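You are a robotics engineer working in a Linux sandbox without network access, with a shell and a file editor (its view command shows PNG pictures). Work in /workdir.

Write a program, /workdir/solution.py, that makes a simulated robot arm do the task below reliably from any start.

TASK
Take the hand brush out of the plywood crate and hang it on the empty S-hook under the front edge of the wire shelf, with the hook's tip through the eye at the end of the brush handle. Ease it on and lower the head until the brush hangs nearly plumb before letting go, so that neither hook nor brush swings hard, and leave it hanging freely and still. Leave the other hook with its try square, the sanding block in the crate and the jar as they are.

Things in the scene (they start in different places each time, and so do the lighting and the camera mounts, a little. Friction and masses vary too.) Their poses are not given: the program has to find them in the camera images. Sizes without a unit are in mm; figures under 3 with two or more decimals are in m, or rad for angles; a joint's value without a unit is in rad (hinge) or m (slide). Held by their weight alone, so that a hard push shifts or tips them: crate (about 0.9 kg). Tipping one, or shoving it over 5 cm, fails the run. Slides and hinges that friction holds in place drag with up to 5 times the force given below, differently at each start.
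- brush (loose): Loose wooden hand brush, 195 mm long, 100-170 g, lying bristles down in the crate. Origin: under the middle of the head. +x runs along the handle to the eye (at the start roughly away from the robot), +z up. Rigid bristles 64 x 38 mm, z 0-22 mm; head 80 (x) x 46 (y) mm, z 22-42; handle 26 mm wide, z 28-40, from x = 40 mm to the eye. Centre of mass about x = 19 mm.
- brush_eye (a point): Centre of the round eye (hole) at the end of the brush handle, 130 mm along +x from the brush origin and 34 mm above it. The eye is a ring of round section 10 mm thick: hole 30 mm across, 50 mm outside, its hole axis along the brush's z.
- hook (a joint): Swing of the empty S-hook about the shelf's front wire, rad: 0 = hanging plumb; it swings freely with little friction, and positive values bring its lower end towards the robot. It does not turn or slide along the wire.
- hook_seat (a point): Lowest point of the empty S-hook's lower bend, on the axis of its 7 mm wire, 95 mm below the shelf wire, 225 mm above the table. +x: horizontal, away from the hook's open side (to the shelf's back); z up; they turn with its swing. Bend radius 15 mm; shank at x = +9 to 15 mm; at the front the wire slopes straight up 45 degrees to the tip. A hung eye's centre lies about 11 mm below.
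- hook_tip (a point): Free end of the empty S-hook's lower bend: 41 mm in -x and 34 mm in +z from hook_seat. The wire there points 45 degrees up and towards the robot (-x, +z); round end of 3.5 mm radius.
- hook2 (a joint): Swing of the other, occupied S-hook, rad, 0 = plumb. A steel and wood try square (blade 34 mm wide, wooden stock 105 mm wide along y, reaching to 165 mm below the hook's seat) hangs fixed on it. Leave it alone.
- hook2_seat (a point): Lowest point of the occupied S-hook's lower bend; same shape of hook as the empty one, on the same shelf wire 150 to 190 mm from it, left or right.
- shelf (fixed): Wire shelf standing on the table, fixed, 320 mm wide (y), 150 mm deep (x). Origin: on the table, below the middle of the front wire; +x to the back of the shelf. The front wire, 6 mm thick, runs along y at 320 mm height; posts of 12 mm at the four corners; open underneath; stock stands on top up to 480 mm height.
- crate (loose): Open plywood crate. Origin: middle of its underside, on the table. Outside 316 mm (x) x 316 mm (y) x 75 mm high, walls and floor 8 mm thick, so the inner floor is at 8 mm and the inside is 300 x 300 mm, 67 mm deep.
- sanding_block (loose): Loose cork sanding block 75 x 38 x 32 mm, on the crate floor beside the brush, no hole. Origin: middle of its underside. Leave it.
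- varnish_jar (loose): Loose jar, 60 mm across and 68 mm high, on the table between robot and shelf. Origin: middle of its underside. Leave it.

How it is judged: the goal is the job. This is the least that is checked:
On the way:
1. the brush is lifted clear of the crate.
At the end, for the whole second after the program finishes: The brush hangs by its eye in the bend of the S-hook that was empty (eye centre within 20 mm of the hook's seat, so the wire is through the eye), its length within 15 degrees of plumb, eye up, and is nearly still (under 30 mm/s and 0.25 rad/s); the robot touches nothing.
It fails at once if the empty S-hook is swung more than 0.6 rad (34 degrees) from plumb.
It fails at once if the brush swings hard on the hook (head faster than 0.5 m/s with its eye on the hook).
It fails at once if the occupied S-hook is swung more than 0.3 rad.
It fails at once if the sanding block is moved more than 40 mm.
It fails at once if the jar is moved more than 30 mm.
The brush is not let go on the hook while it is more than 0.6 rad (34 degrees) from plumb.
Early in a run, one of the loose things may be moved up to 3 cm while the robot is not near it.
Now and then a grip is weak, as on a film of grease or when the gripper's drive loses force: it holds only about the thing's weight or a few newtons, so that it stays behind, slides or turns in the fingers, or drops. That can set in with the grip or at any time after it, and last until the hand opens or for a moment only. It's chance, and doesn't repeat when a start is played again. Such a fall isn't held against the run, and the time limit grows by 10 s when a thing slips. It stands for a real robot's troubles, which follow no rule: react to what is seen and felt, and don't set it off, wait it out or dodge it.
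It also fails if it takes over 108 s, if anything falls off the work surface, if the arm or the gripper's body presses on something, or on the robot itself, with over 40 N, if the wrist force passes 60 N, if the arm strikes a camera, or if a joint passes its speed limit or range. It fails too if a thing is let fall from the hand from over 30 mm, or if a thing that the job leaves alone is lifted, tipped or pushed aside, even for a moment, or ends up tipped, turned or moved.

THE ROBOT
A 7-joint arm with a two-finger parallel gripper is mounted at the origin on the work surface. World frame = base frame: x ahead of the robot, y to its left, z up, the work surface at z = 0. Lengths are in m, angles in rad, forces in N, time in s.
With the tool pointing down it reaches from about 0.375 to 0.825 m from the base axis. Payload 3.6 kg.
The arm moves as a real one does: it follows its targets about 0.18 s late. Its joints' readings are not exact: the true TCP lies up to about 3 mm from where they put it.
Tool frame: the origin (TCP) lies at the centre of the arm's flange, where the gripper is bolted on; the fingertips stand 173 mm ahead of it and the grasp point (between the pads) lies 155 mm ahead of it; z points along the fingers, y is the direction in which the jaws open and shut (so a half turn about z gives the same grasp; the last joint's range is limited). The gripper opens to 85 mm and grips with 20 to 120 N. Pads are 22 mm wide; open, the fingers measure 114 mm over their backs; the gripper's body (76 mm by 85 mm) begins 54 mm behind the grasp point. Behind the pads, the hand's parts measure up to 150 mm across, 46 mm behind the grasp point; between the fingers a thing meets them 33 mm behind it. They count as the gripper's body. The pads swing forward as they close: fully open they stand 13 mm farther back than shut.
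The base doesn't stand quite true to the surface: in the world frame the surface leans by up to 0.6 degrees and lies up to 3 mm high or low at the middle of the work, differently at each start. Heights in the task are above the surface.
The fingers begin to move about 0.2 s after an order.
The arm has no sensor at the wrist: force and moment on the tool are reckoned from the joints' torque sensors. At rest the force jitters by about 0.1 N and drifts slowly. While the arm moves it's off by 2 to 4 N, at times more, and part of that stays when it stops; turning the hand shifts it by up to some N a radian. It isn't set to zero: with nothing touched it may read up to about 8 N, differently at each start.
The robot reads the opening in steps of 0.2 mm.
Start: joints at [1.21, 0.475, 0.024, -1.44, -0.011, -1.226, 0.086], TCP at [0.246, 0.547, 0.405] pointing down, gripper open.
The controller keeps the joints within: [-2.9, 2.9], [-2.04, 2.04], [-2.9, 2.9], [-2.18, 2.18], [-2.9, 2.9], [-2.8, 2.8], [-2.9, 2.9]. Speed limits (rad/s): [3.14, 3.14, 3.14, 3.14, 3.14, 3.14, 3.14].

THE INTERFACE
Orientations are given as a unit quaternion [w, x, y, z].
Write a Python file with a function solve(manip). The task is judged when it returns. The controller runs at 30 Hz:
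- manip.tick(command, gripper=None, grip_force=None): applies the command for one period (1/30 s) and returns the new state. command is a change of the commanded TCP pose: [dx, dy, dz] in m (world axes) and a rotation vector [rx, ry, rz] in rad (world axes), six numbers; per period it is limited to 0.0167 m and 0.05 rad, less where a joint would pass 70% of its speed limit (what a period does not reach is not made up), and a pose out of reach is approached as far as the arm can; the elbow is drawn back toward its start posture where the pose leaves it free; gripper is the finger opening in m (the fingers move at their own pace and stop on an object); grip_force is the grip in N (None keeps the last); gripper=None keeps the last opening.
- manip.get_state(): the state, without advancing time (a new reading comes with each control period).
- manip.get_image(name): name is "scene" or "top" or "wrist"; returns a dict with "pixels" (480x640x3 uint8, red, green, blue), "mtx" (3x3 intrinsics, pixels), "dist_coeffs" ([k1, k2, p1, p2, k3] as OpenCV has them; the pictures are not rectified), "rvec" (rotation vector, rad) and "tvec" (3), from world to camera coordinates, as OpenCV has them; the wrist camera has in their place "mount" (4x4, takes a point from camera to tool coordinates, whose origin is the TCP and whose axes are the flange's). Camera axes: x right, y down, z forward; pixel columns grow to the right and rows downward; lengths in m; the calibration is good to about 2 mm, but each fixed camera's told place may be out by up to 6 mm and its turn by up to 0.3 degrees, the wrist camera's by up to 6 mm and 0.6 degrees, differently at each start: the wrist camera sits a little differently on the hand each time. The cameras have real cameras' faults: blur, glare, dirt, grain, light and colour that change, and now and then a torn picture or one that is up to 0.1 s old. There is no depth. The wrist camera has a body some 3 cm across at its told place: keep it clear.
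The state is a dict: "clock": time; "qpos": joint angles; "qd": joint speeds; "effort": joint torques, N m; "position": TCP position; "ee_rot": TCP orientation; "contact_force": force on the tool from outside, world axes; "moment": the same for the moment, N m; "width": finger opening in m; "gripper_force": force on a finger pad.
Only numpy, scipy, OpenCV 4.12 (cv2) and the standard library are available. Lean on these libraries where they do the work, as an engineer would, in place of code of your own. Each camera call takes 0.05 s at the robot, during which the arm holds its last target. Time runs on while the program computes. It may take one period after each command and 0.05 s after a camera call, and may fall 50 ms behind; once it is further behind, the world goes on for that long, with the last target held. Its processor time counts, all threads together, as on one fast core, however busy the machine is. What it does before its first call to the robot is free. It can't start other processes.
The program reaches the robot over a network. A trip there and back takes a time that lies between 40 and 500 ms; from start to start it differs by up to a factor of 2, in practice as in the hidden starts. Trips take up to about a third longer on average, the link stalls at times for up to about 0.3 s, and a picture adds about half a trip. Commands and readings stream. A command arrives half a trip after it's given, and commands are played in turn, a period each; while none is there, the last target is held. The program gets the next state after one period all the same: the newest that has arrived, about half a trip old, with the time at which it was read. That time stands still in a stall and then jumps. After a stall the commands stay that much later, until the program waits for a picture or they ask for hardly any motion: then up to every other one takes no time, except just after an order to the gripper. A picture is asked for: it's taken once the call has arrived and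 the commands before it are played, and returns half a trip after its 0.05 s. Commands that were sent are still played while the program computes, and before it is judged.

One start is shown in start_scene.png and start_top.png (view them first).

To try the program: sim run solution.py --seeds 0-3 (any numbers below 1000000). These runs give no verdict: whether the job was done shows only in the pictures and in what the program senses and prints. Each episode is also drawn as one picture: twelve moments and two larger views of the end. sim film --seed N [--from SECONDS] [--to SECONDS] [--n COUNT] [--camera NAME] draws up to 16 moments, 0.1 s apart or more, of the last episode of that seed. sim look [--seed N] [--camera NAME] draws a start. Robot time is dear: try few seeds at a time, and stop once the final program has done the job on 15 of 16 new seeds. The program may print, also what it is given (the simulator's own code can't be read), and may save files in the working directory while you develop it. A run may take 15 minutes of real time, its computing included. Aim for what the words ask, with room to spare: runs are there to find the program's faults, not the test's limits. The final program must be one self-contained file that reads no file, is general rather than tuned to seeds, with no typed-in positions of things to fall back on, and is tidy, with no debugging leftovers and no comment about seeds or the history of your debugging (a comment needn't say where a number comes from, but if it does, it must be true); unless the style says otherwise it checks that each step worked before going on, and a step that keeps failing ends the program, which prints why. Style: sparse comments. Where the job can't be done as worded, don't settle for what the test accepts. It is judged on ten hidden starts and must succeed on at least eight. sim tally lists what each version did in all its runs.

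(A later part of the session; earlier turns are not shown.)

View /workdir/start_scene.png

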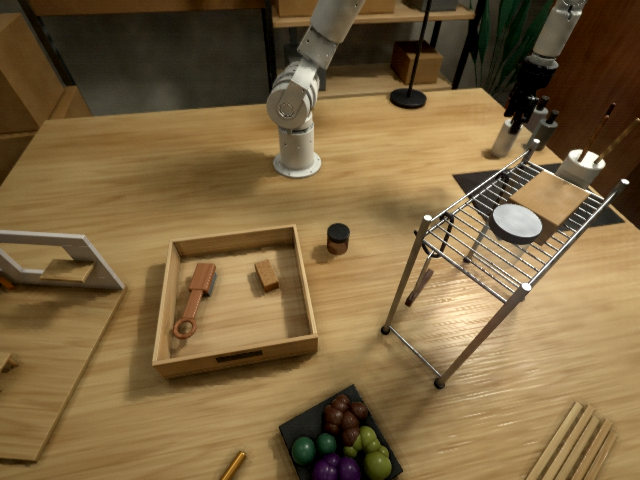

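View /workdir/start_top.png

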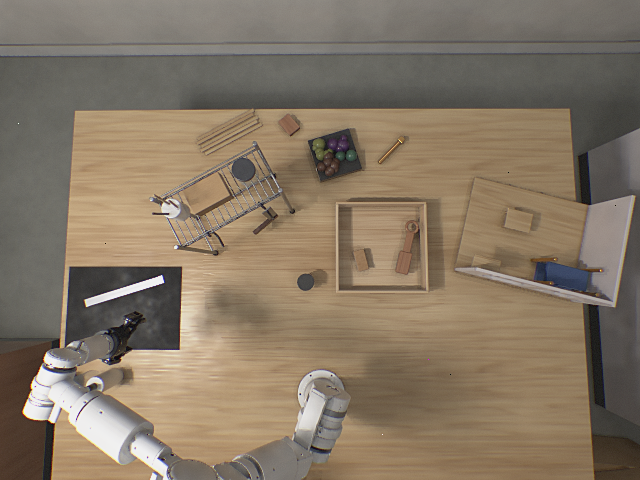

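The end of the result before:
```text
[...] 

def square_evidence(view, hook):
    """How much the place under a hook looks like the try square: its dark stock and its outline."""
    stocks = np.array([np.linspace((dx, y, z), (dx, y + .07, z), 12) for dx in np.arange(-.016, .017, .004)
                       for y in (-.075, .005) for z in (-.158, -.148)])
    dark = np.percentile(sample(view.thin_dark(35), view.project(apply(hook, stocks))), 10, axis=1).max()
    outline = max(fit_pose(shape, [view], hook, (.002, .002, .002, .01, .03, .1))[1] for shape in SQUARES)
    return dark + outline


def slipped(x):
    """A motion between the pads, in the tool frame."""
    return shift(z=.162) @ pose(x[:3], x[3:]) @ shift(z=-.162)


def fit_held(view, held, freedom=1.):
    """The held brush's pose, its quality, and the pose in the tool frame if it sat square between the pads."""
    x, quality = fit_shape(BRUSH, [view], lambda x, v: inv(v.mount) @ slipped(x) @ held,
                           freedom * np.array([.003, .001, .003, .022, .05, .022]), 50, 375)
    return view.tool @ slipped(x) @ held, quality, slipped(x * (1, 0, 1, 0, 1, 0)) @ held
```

```bash
cd /workdir; awk '/seed 31/,/seed 32/' data/g.30-35.log | cut -c1-260; cd dev; python3 -c "
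from v import *
ims=tr('g_31',(26,52),k=8)
print(len(ims))
tile(ims[7:19],4) if False else None
import pickle
d=rec('g_31');print([(i,n,round(s['clock'],1)) for i,(n,im,s,_) in enumerate(d['im'])])
"; cat u.py
```

```text
seed 31: ran (94.82 s, 1.48 s of it while the program computed)
  peaks (forces smoothed over 0.04 s; joint_speed as a share of its limit): {'wrist_N': 25.57, 'joint_speed': 0.34}
  printed:
    table 0.17 0.64 0.78 0.48 0.68 [610.0 174.0 0.0 22.0 0.0 0.0] [424.5 75.1 0.0 0.0 0.0 0.0]
    hook [2.3 -88.8 229.3 10.2 0.3 0.1] 0.69 0.21 1.78
    upright [453.2 -175.7 6.4 11.1 0.2 -0.1] 0.69 0.72
    things [-60.8 75.2 6.4 14.1 0.2 -0.1] 0.62 [424.5 72.1 0.0 0.0 0.0 0.0] 0.76
    block [-51.7 -75.2 4.5 -174.5 0.1 -0.0] 0.50
    direct 7.92
    path 0 0 5.10
    near [456.5 -174.8 7.6 11.0 0.2 -0.1] 0.64
    track 22.12 [-13.9 -0.1 40.3 -0.0 40.6 -0.4] 0.54 44.32 81.38 -1.50
    path 0 0 0.36
    track 26.48 [-18.5 -0.1 39.4 0.2 40.0 -0.7] 0.55 44.32 81.59 -1.96
    path 4 0 2.81
    same 32.02 0.57 -2.11
    path 4 0 2.81
    seat 198 [-1.0 -2.6 0.2] [2.3 2.1 3.2 3.8 3.5 1.0 -0.3 -0.2]
    same 43.26 0.54 -2.11
     47.7 s: the eye is not on the hook
    same 48.88 0.53 -1.94
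    things [46.0 290.0 148.3 39.2 -60.0 -0.0] 0.60 [418.5 75.1 0.0 0.0 0.0 0.0] 0.38
    same 53.90 0.48 -1.41
    lay 0 [585.2 -227.2 43.4 -3.0 0.0 0.0] [455.4 -220.4 9.4 -3.0 0.0 0.0]
    upright [443.7 -220.9 4.6 -2.3 0.1 -0.1] 0.70 0.73
    things [-67.8 28.0 4.6 0.7 0.1 -0.1] 0.62 [424.5 72.1 0.0 0.0 0.0 0.0] 0.76
    block [-50.6 -75.4 6.6 -174.6 -0.2 -0.0] 0.57
    direct 21.22
    path 0 0 5.10
    near [441.6 -220.4 5.0 -2.5 0.1 -0.1] 0.63
    track 68.93 [-10.8 -0.5 39.9 0.8 41.4 0.2] 0.65 44.50 81.39 -1.45
    path 0 0 3.48
    same 73.45 0.68 -1.96
    path 0 0 3.48
    same 78.53 0.70 -2.12
    path 0 0 3.48
    seat 118 [-0.3 -1.3 7.3] [3.9 7.5 9.6 8.4 7.4 3.3 0.0 0.1]
    end 90.89 [-0.1 -1.0 -0.7 -0.4 -0.8 0.8] 0.62 0.63
    end 91.66 [-0.2 -1.1 -0.6 -0.5 -0.8 0.4] 0.62 0.64
    end 92.60 [0.0 -1.0 -0.6 -0.5 -0.8 0.6] 0.62 0.64
    end 93.22 [-0.1 -1.1 -0.7 -0.5 -0.8 0.5] 0.62 0.63
     93.2 s: the brush hangs still on the hook
    REC 49950932
seed 32: ran (51.2 s, 1.03 s of it while the program computed)
seed 31 drawn, picture: /workdir/pics/film_48_31.png
seed 32 drawn, picture: /workdir/pics/film_48_32.png
g_31
26.7333 None [533.   21.7 156.2  32.2 -19.4  -0.4] [-3.5 -1.7  0.1] 44.3 82
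27.0 None [533.1  21.7 156.3  32.2 -19.4  -0.4] [-3.3 -1.8  0. ] 44.3 82
27.2667 None [533.3  21.8 156.2  32.5 -19.4  -0.5] [-1.9 -3.  -1.1] 44.3 82
27.5333 None [535.1  18.3 154.6  34.1 -19.7  -0.7] [-3.5 -2.1  0.6] 44.3 82
27.7917 None [539.5  15.9 150.2  35.9 -20.5  -0.8] [-1.8 -2.2 -0.6] 44.3 82
28.0667 None [549.2  18.9 144.6  36.3 -22.3  -1. ] [-3.  -2.3 -0.4] 44.3 82
28.3333 None [555.2  25.4 136.2  36.5 -23.9  -1. ] [-2.6 -2.7  0.3] 44.3 82
28.5917 None [562.1  31.6 129.   36.5 -25.8  -0.9] [-1.2 -1.2 -0.3] 44.3 82
28.8667 None [569.9  37.8 121.9  36.4 -27.9  -0.9] [-2.1 -3.7  0.6] 44.3 82
29.125 None [577.4  42.3 115.4  36.5 -30.   -1. ] [-1.6 -2.4 -1.6] 44.3 82
29.4 None [585.   44.5 108.8  36.3 -32.1  -1. ] [-1.6 -2.8  0.3] 44.3 82
29.6667 None [592.4  51.8 102.6  36.2 -34.   -0.9] [-2.7 -3.2 -1.7] 44.3 82
29.9333 None [599.4  59.8  96.4  37.1 -35.9  -1.2] [-1.5 -3.1 -0.4] 44.3 82
30.2 None [606.8  66.5  90.6  37.2 -38.   -1.3] [-2.4 -3.  -0.6] 44.3 82
30.4583 None [615.   72.4  85.7  37.2 -40.5  -1.3] [-2.2 -3.9 -1.8] 44.3 82
30.7167 None [623.3  78.3  81.4  37.2 -43.2  -1.4] [-3.8 -2.4 -2. ] 44.3 82
31.0 None [631.9  82.7  77.4  36.5 -45.9  -1.2] [-2.9 -3.4 -1.5] 44.3 82
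31.2667 None [636.   81.6  76.3  35.9 -47.2  -0.9] [-2.9 -2.4 -1.8] 44.3 82
32.2333 None [636.   85.8  76.7  36.9 -47.5  -1.3] [-2.7 -1.7 -0.9] 44.3 82
32.5083 None [636.1  85.2  76.8  36.9 -47.5  -1.3] [-3.1 -3.  -1. ] 44.3 82
32.775 None [636.2  84.4  76.8  36.6 -47.5  -1.2] [-3.2 -3.3  0.3] 44.3 82
33.0417 None [636.1  82.6  76.5  36.2 -47.5  -1. ] [-6.  -2.7 -0.5] 44.3 82
33.3 None [636.   82.7  76.   36.  -47.5  -0.8] [-4.9 -3.  -1.3] 44.3 82
33.575 None [635.8  82.7  75.2  35.9 -47.5  -0.7] [-4.3 -1.3 -1.1] 44.3 82
33.8417 None [635.9  82.7  74.4  35.9 -47.5  -0.7] [-3.6 -0.7 -1.4] 44.3 82
34.1083 None [635.9  82.6  73.7  35.9 -47.5  -0.8] [-2.9 -1.4 -0.7] 44.3 82
34.375 None [635.9  82.6  73.   36.  -47.5  -0.8] [-1.7 -0.8 -0.1] 44.3 82
34.6417 None [635.9  82.6  72.2  36.  -47.5  -0.8] [-2.6 -0.5  1.4] 44.3 82
34.8917 None [635.9  82.6  71.5  36.  -47.5  -0.8] [-1.8 -1.5  1.4] 44.3 82
35.1667 None [635.9  82.6  70.8  36.  -47.5  -0.8] [-2.4 -2.1 -0.1] 44.3 82
35.4417 None [635.9  82.6  70.   36.  -47.5  -0.8] [-3.2 -1.5  0.6] 44.3 82
35.7083 None [635.9  82.6  69.2  36.  -47.5  -0.8] [-2.2 -2.7  0.5] 44.3 82
35.975 None [635.9  82.6  68.5  36.  -47.5  -0.8] [-2.9 -3.9 -0.9] 44.3 82
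36.225 None [635.9  82.6  67.8  36.  -47.5  -0.8] [-2.  -2.  -0.6] 44.3 82
36.5083 None [635.9  82.6  67.   36.  -47.5  -0.8] [-2.1 -3.6 -0.5] 44.3 82
36.775 None [635.9  82.6  66.3  36.  -47.5  -0.8] [-1.4 -3.  -0.1] 44.3 82
37.0417 None [635.9  82.6  65.5  36.  -47.5  -0.8] [-1.8 -1.9 -0.4] 44.3 82
37.3083 None [635.9  82.6  64.8  36.  -47.5  -0.8] [-1.6 -1.4 -1.3] 44.3 82
37.575 None [635.9  82.6  64.   36.  -47.5  -0.8] [-1.6 -1.8 -1. ] 44.3 82
37.8417 None [635.9  82.6  63.3  36.  -47.5  -0.8] [-1.1 -1.8 -1.1] 44.3 82
38.1 None [635.9  82.6  62.5  36.  -47.5  -0.8] [-1.4 -1.5 -0.6] 44.3 82
38.3667 None [635.9  82.6  61.8  36.  -47.5  -0.8] [-2.6 -0.6 -0.3] 44.3 82
38.6333 None [635.9  82.6  61.   36.  -47.5  -0.8] [-3.7 -1.   0.7] 44.3 82
38.9083 None [635.9  82.6  60.3  36.  -47.5  -0.8] [-3.3 -1.8  1. ] 44.3 82
39.175 None [635.9  82.6  59.5  36.  -47.5  -0.8] [-3.6 -2.2  1.7] 44.3 82
39.4417 None [635.9  82.6  58.8  36.  -47.5  -0.8] [-4.1 -2.5  2.7] 44.3 82
39.7 None [635.9  82.7  58.5  36.  -47.5  -0.8] [-3.7 -3.1  2.7] 44.3 82
39.975 None [635.4  82.9  60.8  35.9 -47.5  -0.7] [-4.1 -2.8  0.2] 44.3 82
40.2417 None [635.4  82.4  61.4  35.9 -47.4  -0.8] [-2.9 -3.1 -0.6] 44.3 82
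40.4917 None [635.3  82.7  61.5  36.  -47.4  -0.8] [-3.1 -2.4 -0.3] 44.3 82
40.7667 None [635.5  82.8  61.6  36.  -47.4  -0.8] [-2.9 -2.5 -1.3] 44.3 82
41.0417 None [635.8  82.7  61.7  36.  -47.5  -0.8] [-3.1 -3.7 -2.3] 44.3 82
41.3083 None [636.   82.4  61.7  36.  -47.5  -0.9] [-2.  -4.  -2.9] 44.3 82
41.575 None [636.1  82.1  60.6  36.  -47.4  -0.9] [-1.8 -3.6 -0.3] 44.3 82
41.8417 None [636.2  82.9  59.6  36.  -47.5  -0.8] [-0.7 -2.6  0.1] 44.3 82
42.1 None [636.4  82.8  58.9  36.  -47.5  -0.8] [-2.2 -2.2  0.7] 44.3 82
42.375 None [636.6  82.4  58.2  36.  -47.5  -0.8] [-3.6 -1.6  1.1] 44.3 82
43.2917 None [636.   82.6  57.1  36.  -47.5  -0.8] [-1.6 -3.3  1.1] 44.3 82
43.5583 None [635.9  82.6  57.1  36.  -47.5  -0.8] [-1.6 -3.3  1. ] 44.3 82
43.825 None [635.9  82.6  57.1  36.  -47.5  -0.8] [-1.5 -3.6  0.8] 44.3 82
44.0917 None [635.5  83.2  57.4  36.  -47.5  -0.7] [-2.3 -3.3 -0.5] 44.3 82
44.3583 None [634.1  84.   64.5  36.2 -47.4  -0.7] [-3.  -2.9 -0.4] 44.3 82
44.625 None [633.2  83.3  73.7  36.4 -46.8  -0.9] [-2.8 -2.8 -1.2] 44.3 82
44.8917 None [627.5  75.3  78.8  36.2 -44.7  -1. ] [-4.8 -0.7  0.8] 44.3 82
45.1583 None [619.2  69.2  82.7  36.  -41.9  -0.9] [-2.7 -1.2 -0.4] 44.3 82
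45.425 None [609.6  64.9  87.2  36.1 -39.2  -0.6] [-0.8 -1.7 -0.7] 44.3 82
45.6833 None [600.7  62.1  91.8  36.6 -36.8  -0.7] [-2.7 -2.2 -5.4] 44.3 82
45.9583 None [590.7  57.5  96.2  36.7 -34.6  -0.5] [ -4.8  -0.8 -13.4] 44.3 83
46.225 None [581.1  51.1 100.4  36.6 -32.4  -0.3] [ -9.5  -3.7 -19.1] 44.3 83
46.4917 None [571.9  44.4 105.3  36.6 -30.1  -0.2] [-11.6  -2.8 -23.2] 44.3 83
46.7583 None [572.9  38.8 118.7  36.  -29.   -0.6] [-1.7 -3.8 -1.3] 44.3 84
47.0167 None [565.3  36.4 125.2  36.6 -26.8  -0.8] [-1.4 -2.6 -0.8] 44.3 84
47.2917 None [557.5  29.5 132.1  36.6 -24.7  -0.9] [-0.6 -1.7  0.1] 44.3 84
47.55 None [550.2  22.9 139.2  36.4 -23.   -0.9] [-2.2 -0.4 -0.6] 44.3 84
47.825 None [542.7  17.1 146.7  36.4 -21.2  -0.9] [-3.4 -0.1  0.4] 44.3 84
48.075 None [538.3  13.9 151.1  36.4 -20.2  -0.9] [-1.1 -2.1 -1.9] 44.3 84
49.8 None [537.3  13.1 152.   36.4 -20.   -0.9] [-1.9 -2.2 -1. ] 44.3 84
50.05 None [537.3  13.1 152.   36.4 -20.   -0.9] [-2.  -2.2 -1.2] 44.3 84
50.3417 None [537.2  13.1 152.7  36.4 -20.   -0.9] [-2.3 -2.6 -1.3] 44.3 84
50.5833 None [525.5   8.7 162.7  36.6 -20.   -1. ] [-0.2 -3.5 -2.6] 44.3 84
50.875 None [485.2 -18.2 186.4  34.8 -17.6  -0.1] [-0.3 -1.5  1. ] 44.3 84
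51.1417 None [464.5 -61.  177.6  28.6  -8.4   2.6] [-1.1 -1.8 -0.4] 44.3 84
51.4083 None [ 456.7 -108.3  159.1   21.1    3.8    4.3] [-1.7 -1.7 -0.2] 44.3 84
51.675 None [ 448.1 -151.7  146.7   13.6   16.7    4.5] [ 0.2 -1.4 -2. ] 44.3 84
51.9417 None [ 441.2 -190.   141.     5.6   29.2    2.8] [-1.7 -2.2 -3.1] 44.3 84
25
[(0, 'scene', 0.4), (1, 'top', 1.1), (2, 'wrist', 2.4), (3, 'wrist', 5.9), (4, 'wrist', 8.5), (5, 'wrist', 11.7), (6, 'scene', 12.4), (7, 'wrist', 15.5), (8, 'wrist', 22.1), (9, 'wrist', 26.5), (10, 'wrist', 32.0), (11, 'wrist', 43.3), (12, 'wrist', 48.9), (13, 'scene', 49.5), (14, 'wrist', 53.9), (15, 'wrist', 61.0), (16, 'scene', 61.7), (17, 'wrist', 64.7), (18, 'wrist', 68.9), (19, 'wrist', 73.5), (20, 'wrist', 78.5), (21, 'wrist', 90.9), (22, 'wrist', 91.7), (23, 'wrist', 92.6), (24, 'wrist', 93.2)]
import numpy as np,pickle,cv2
from scipy.spatial.transform import Rotation as Rot
def load(i): return pickle.load(open(f'/workdir/data/s{i}.pkl','rb'))
def proj(im,P): return cv2.projectPoints(np.asarray(P,float).reshape(-1,3),im['rvec'],im['tvec'],im['mtx'],im['dist_coeffs'])[0].reshape(np.shape(P)[:-1]+(2,))
def rect(im,z,x0=.2,x1=.9,y0=-.5,y1=.6,r=.0015):
    X,Y=np.meshgrid(np.arange(x1,x0,-r),np.arange(y1,y0,-r),indexing='ij')
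    uv=proj(im,np.stack([X,Y,X*0+z],-1)).astype('f4')
    return cv2.remap(im['pixels'],uv,None,cv2.INTER_CUBIC)
def tile(L,n,name):
    L=list(L)
    while len(L)%n:L.append(L[0]*0)
    cv2.imwrite('/workdir/pics/'+name,np.vstack([np.hstack(L[i:i+n]) for i in range(0,len(L),n)])[...,::-1])
def rec(n): return pickle.load(open(f'/workdir/data/{n}.pkl','rb'))
np.set_printoptions(precision=3,suppress=True,linewidth=200)
```

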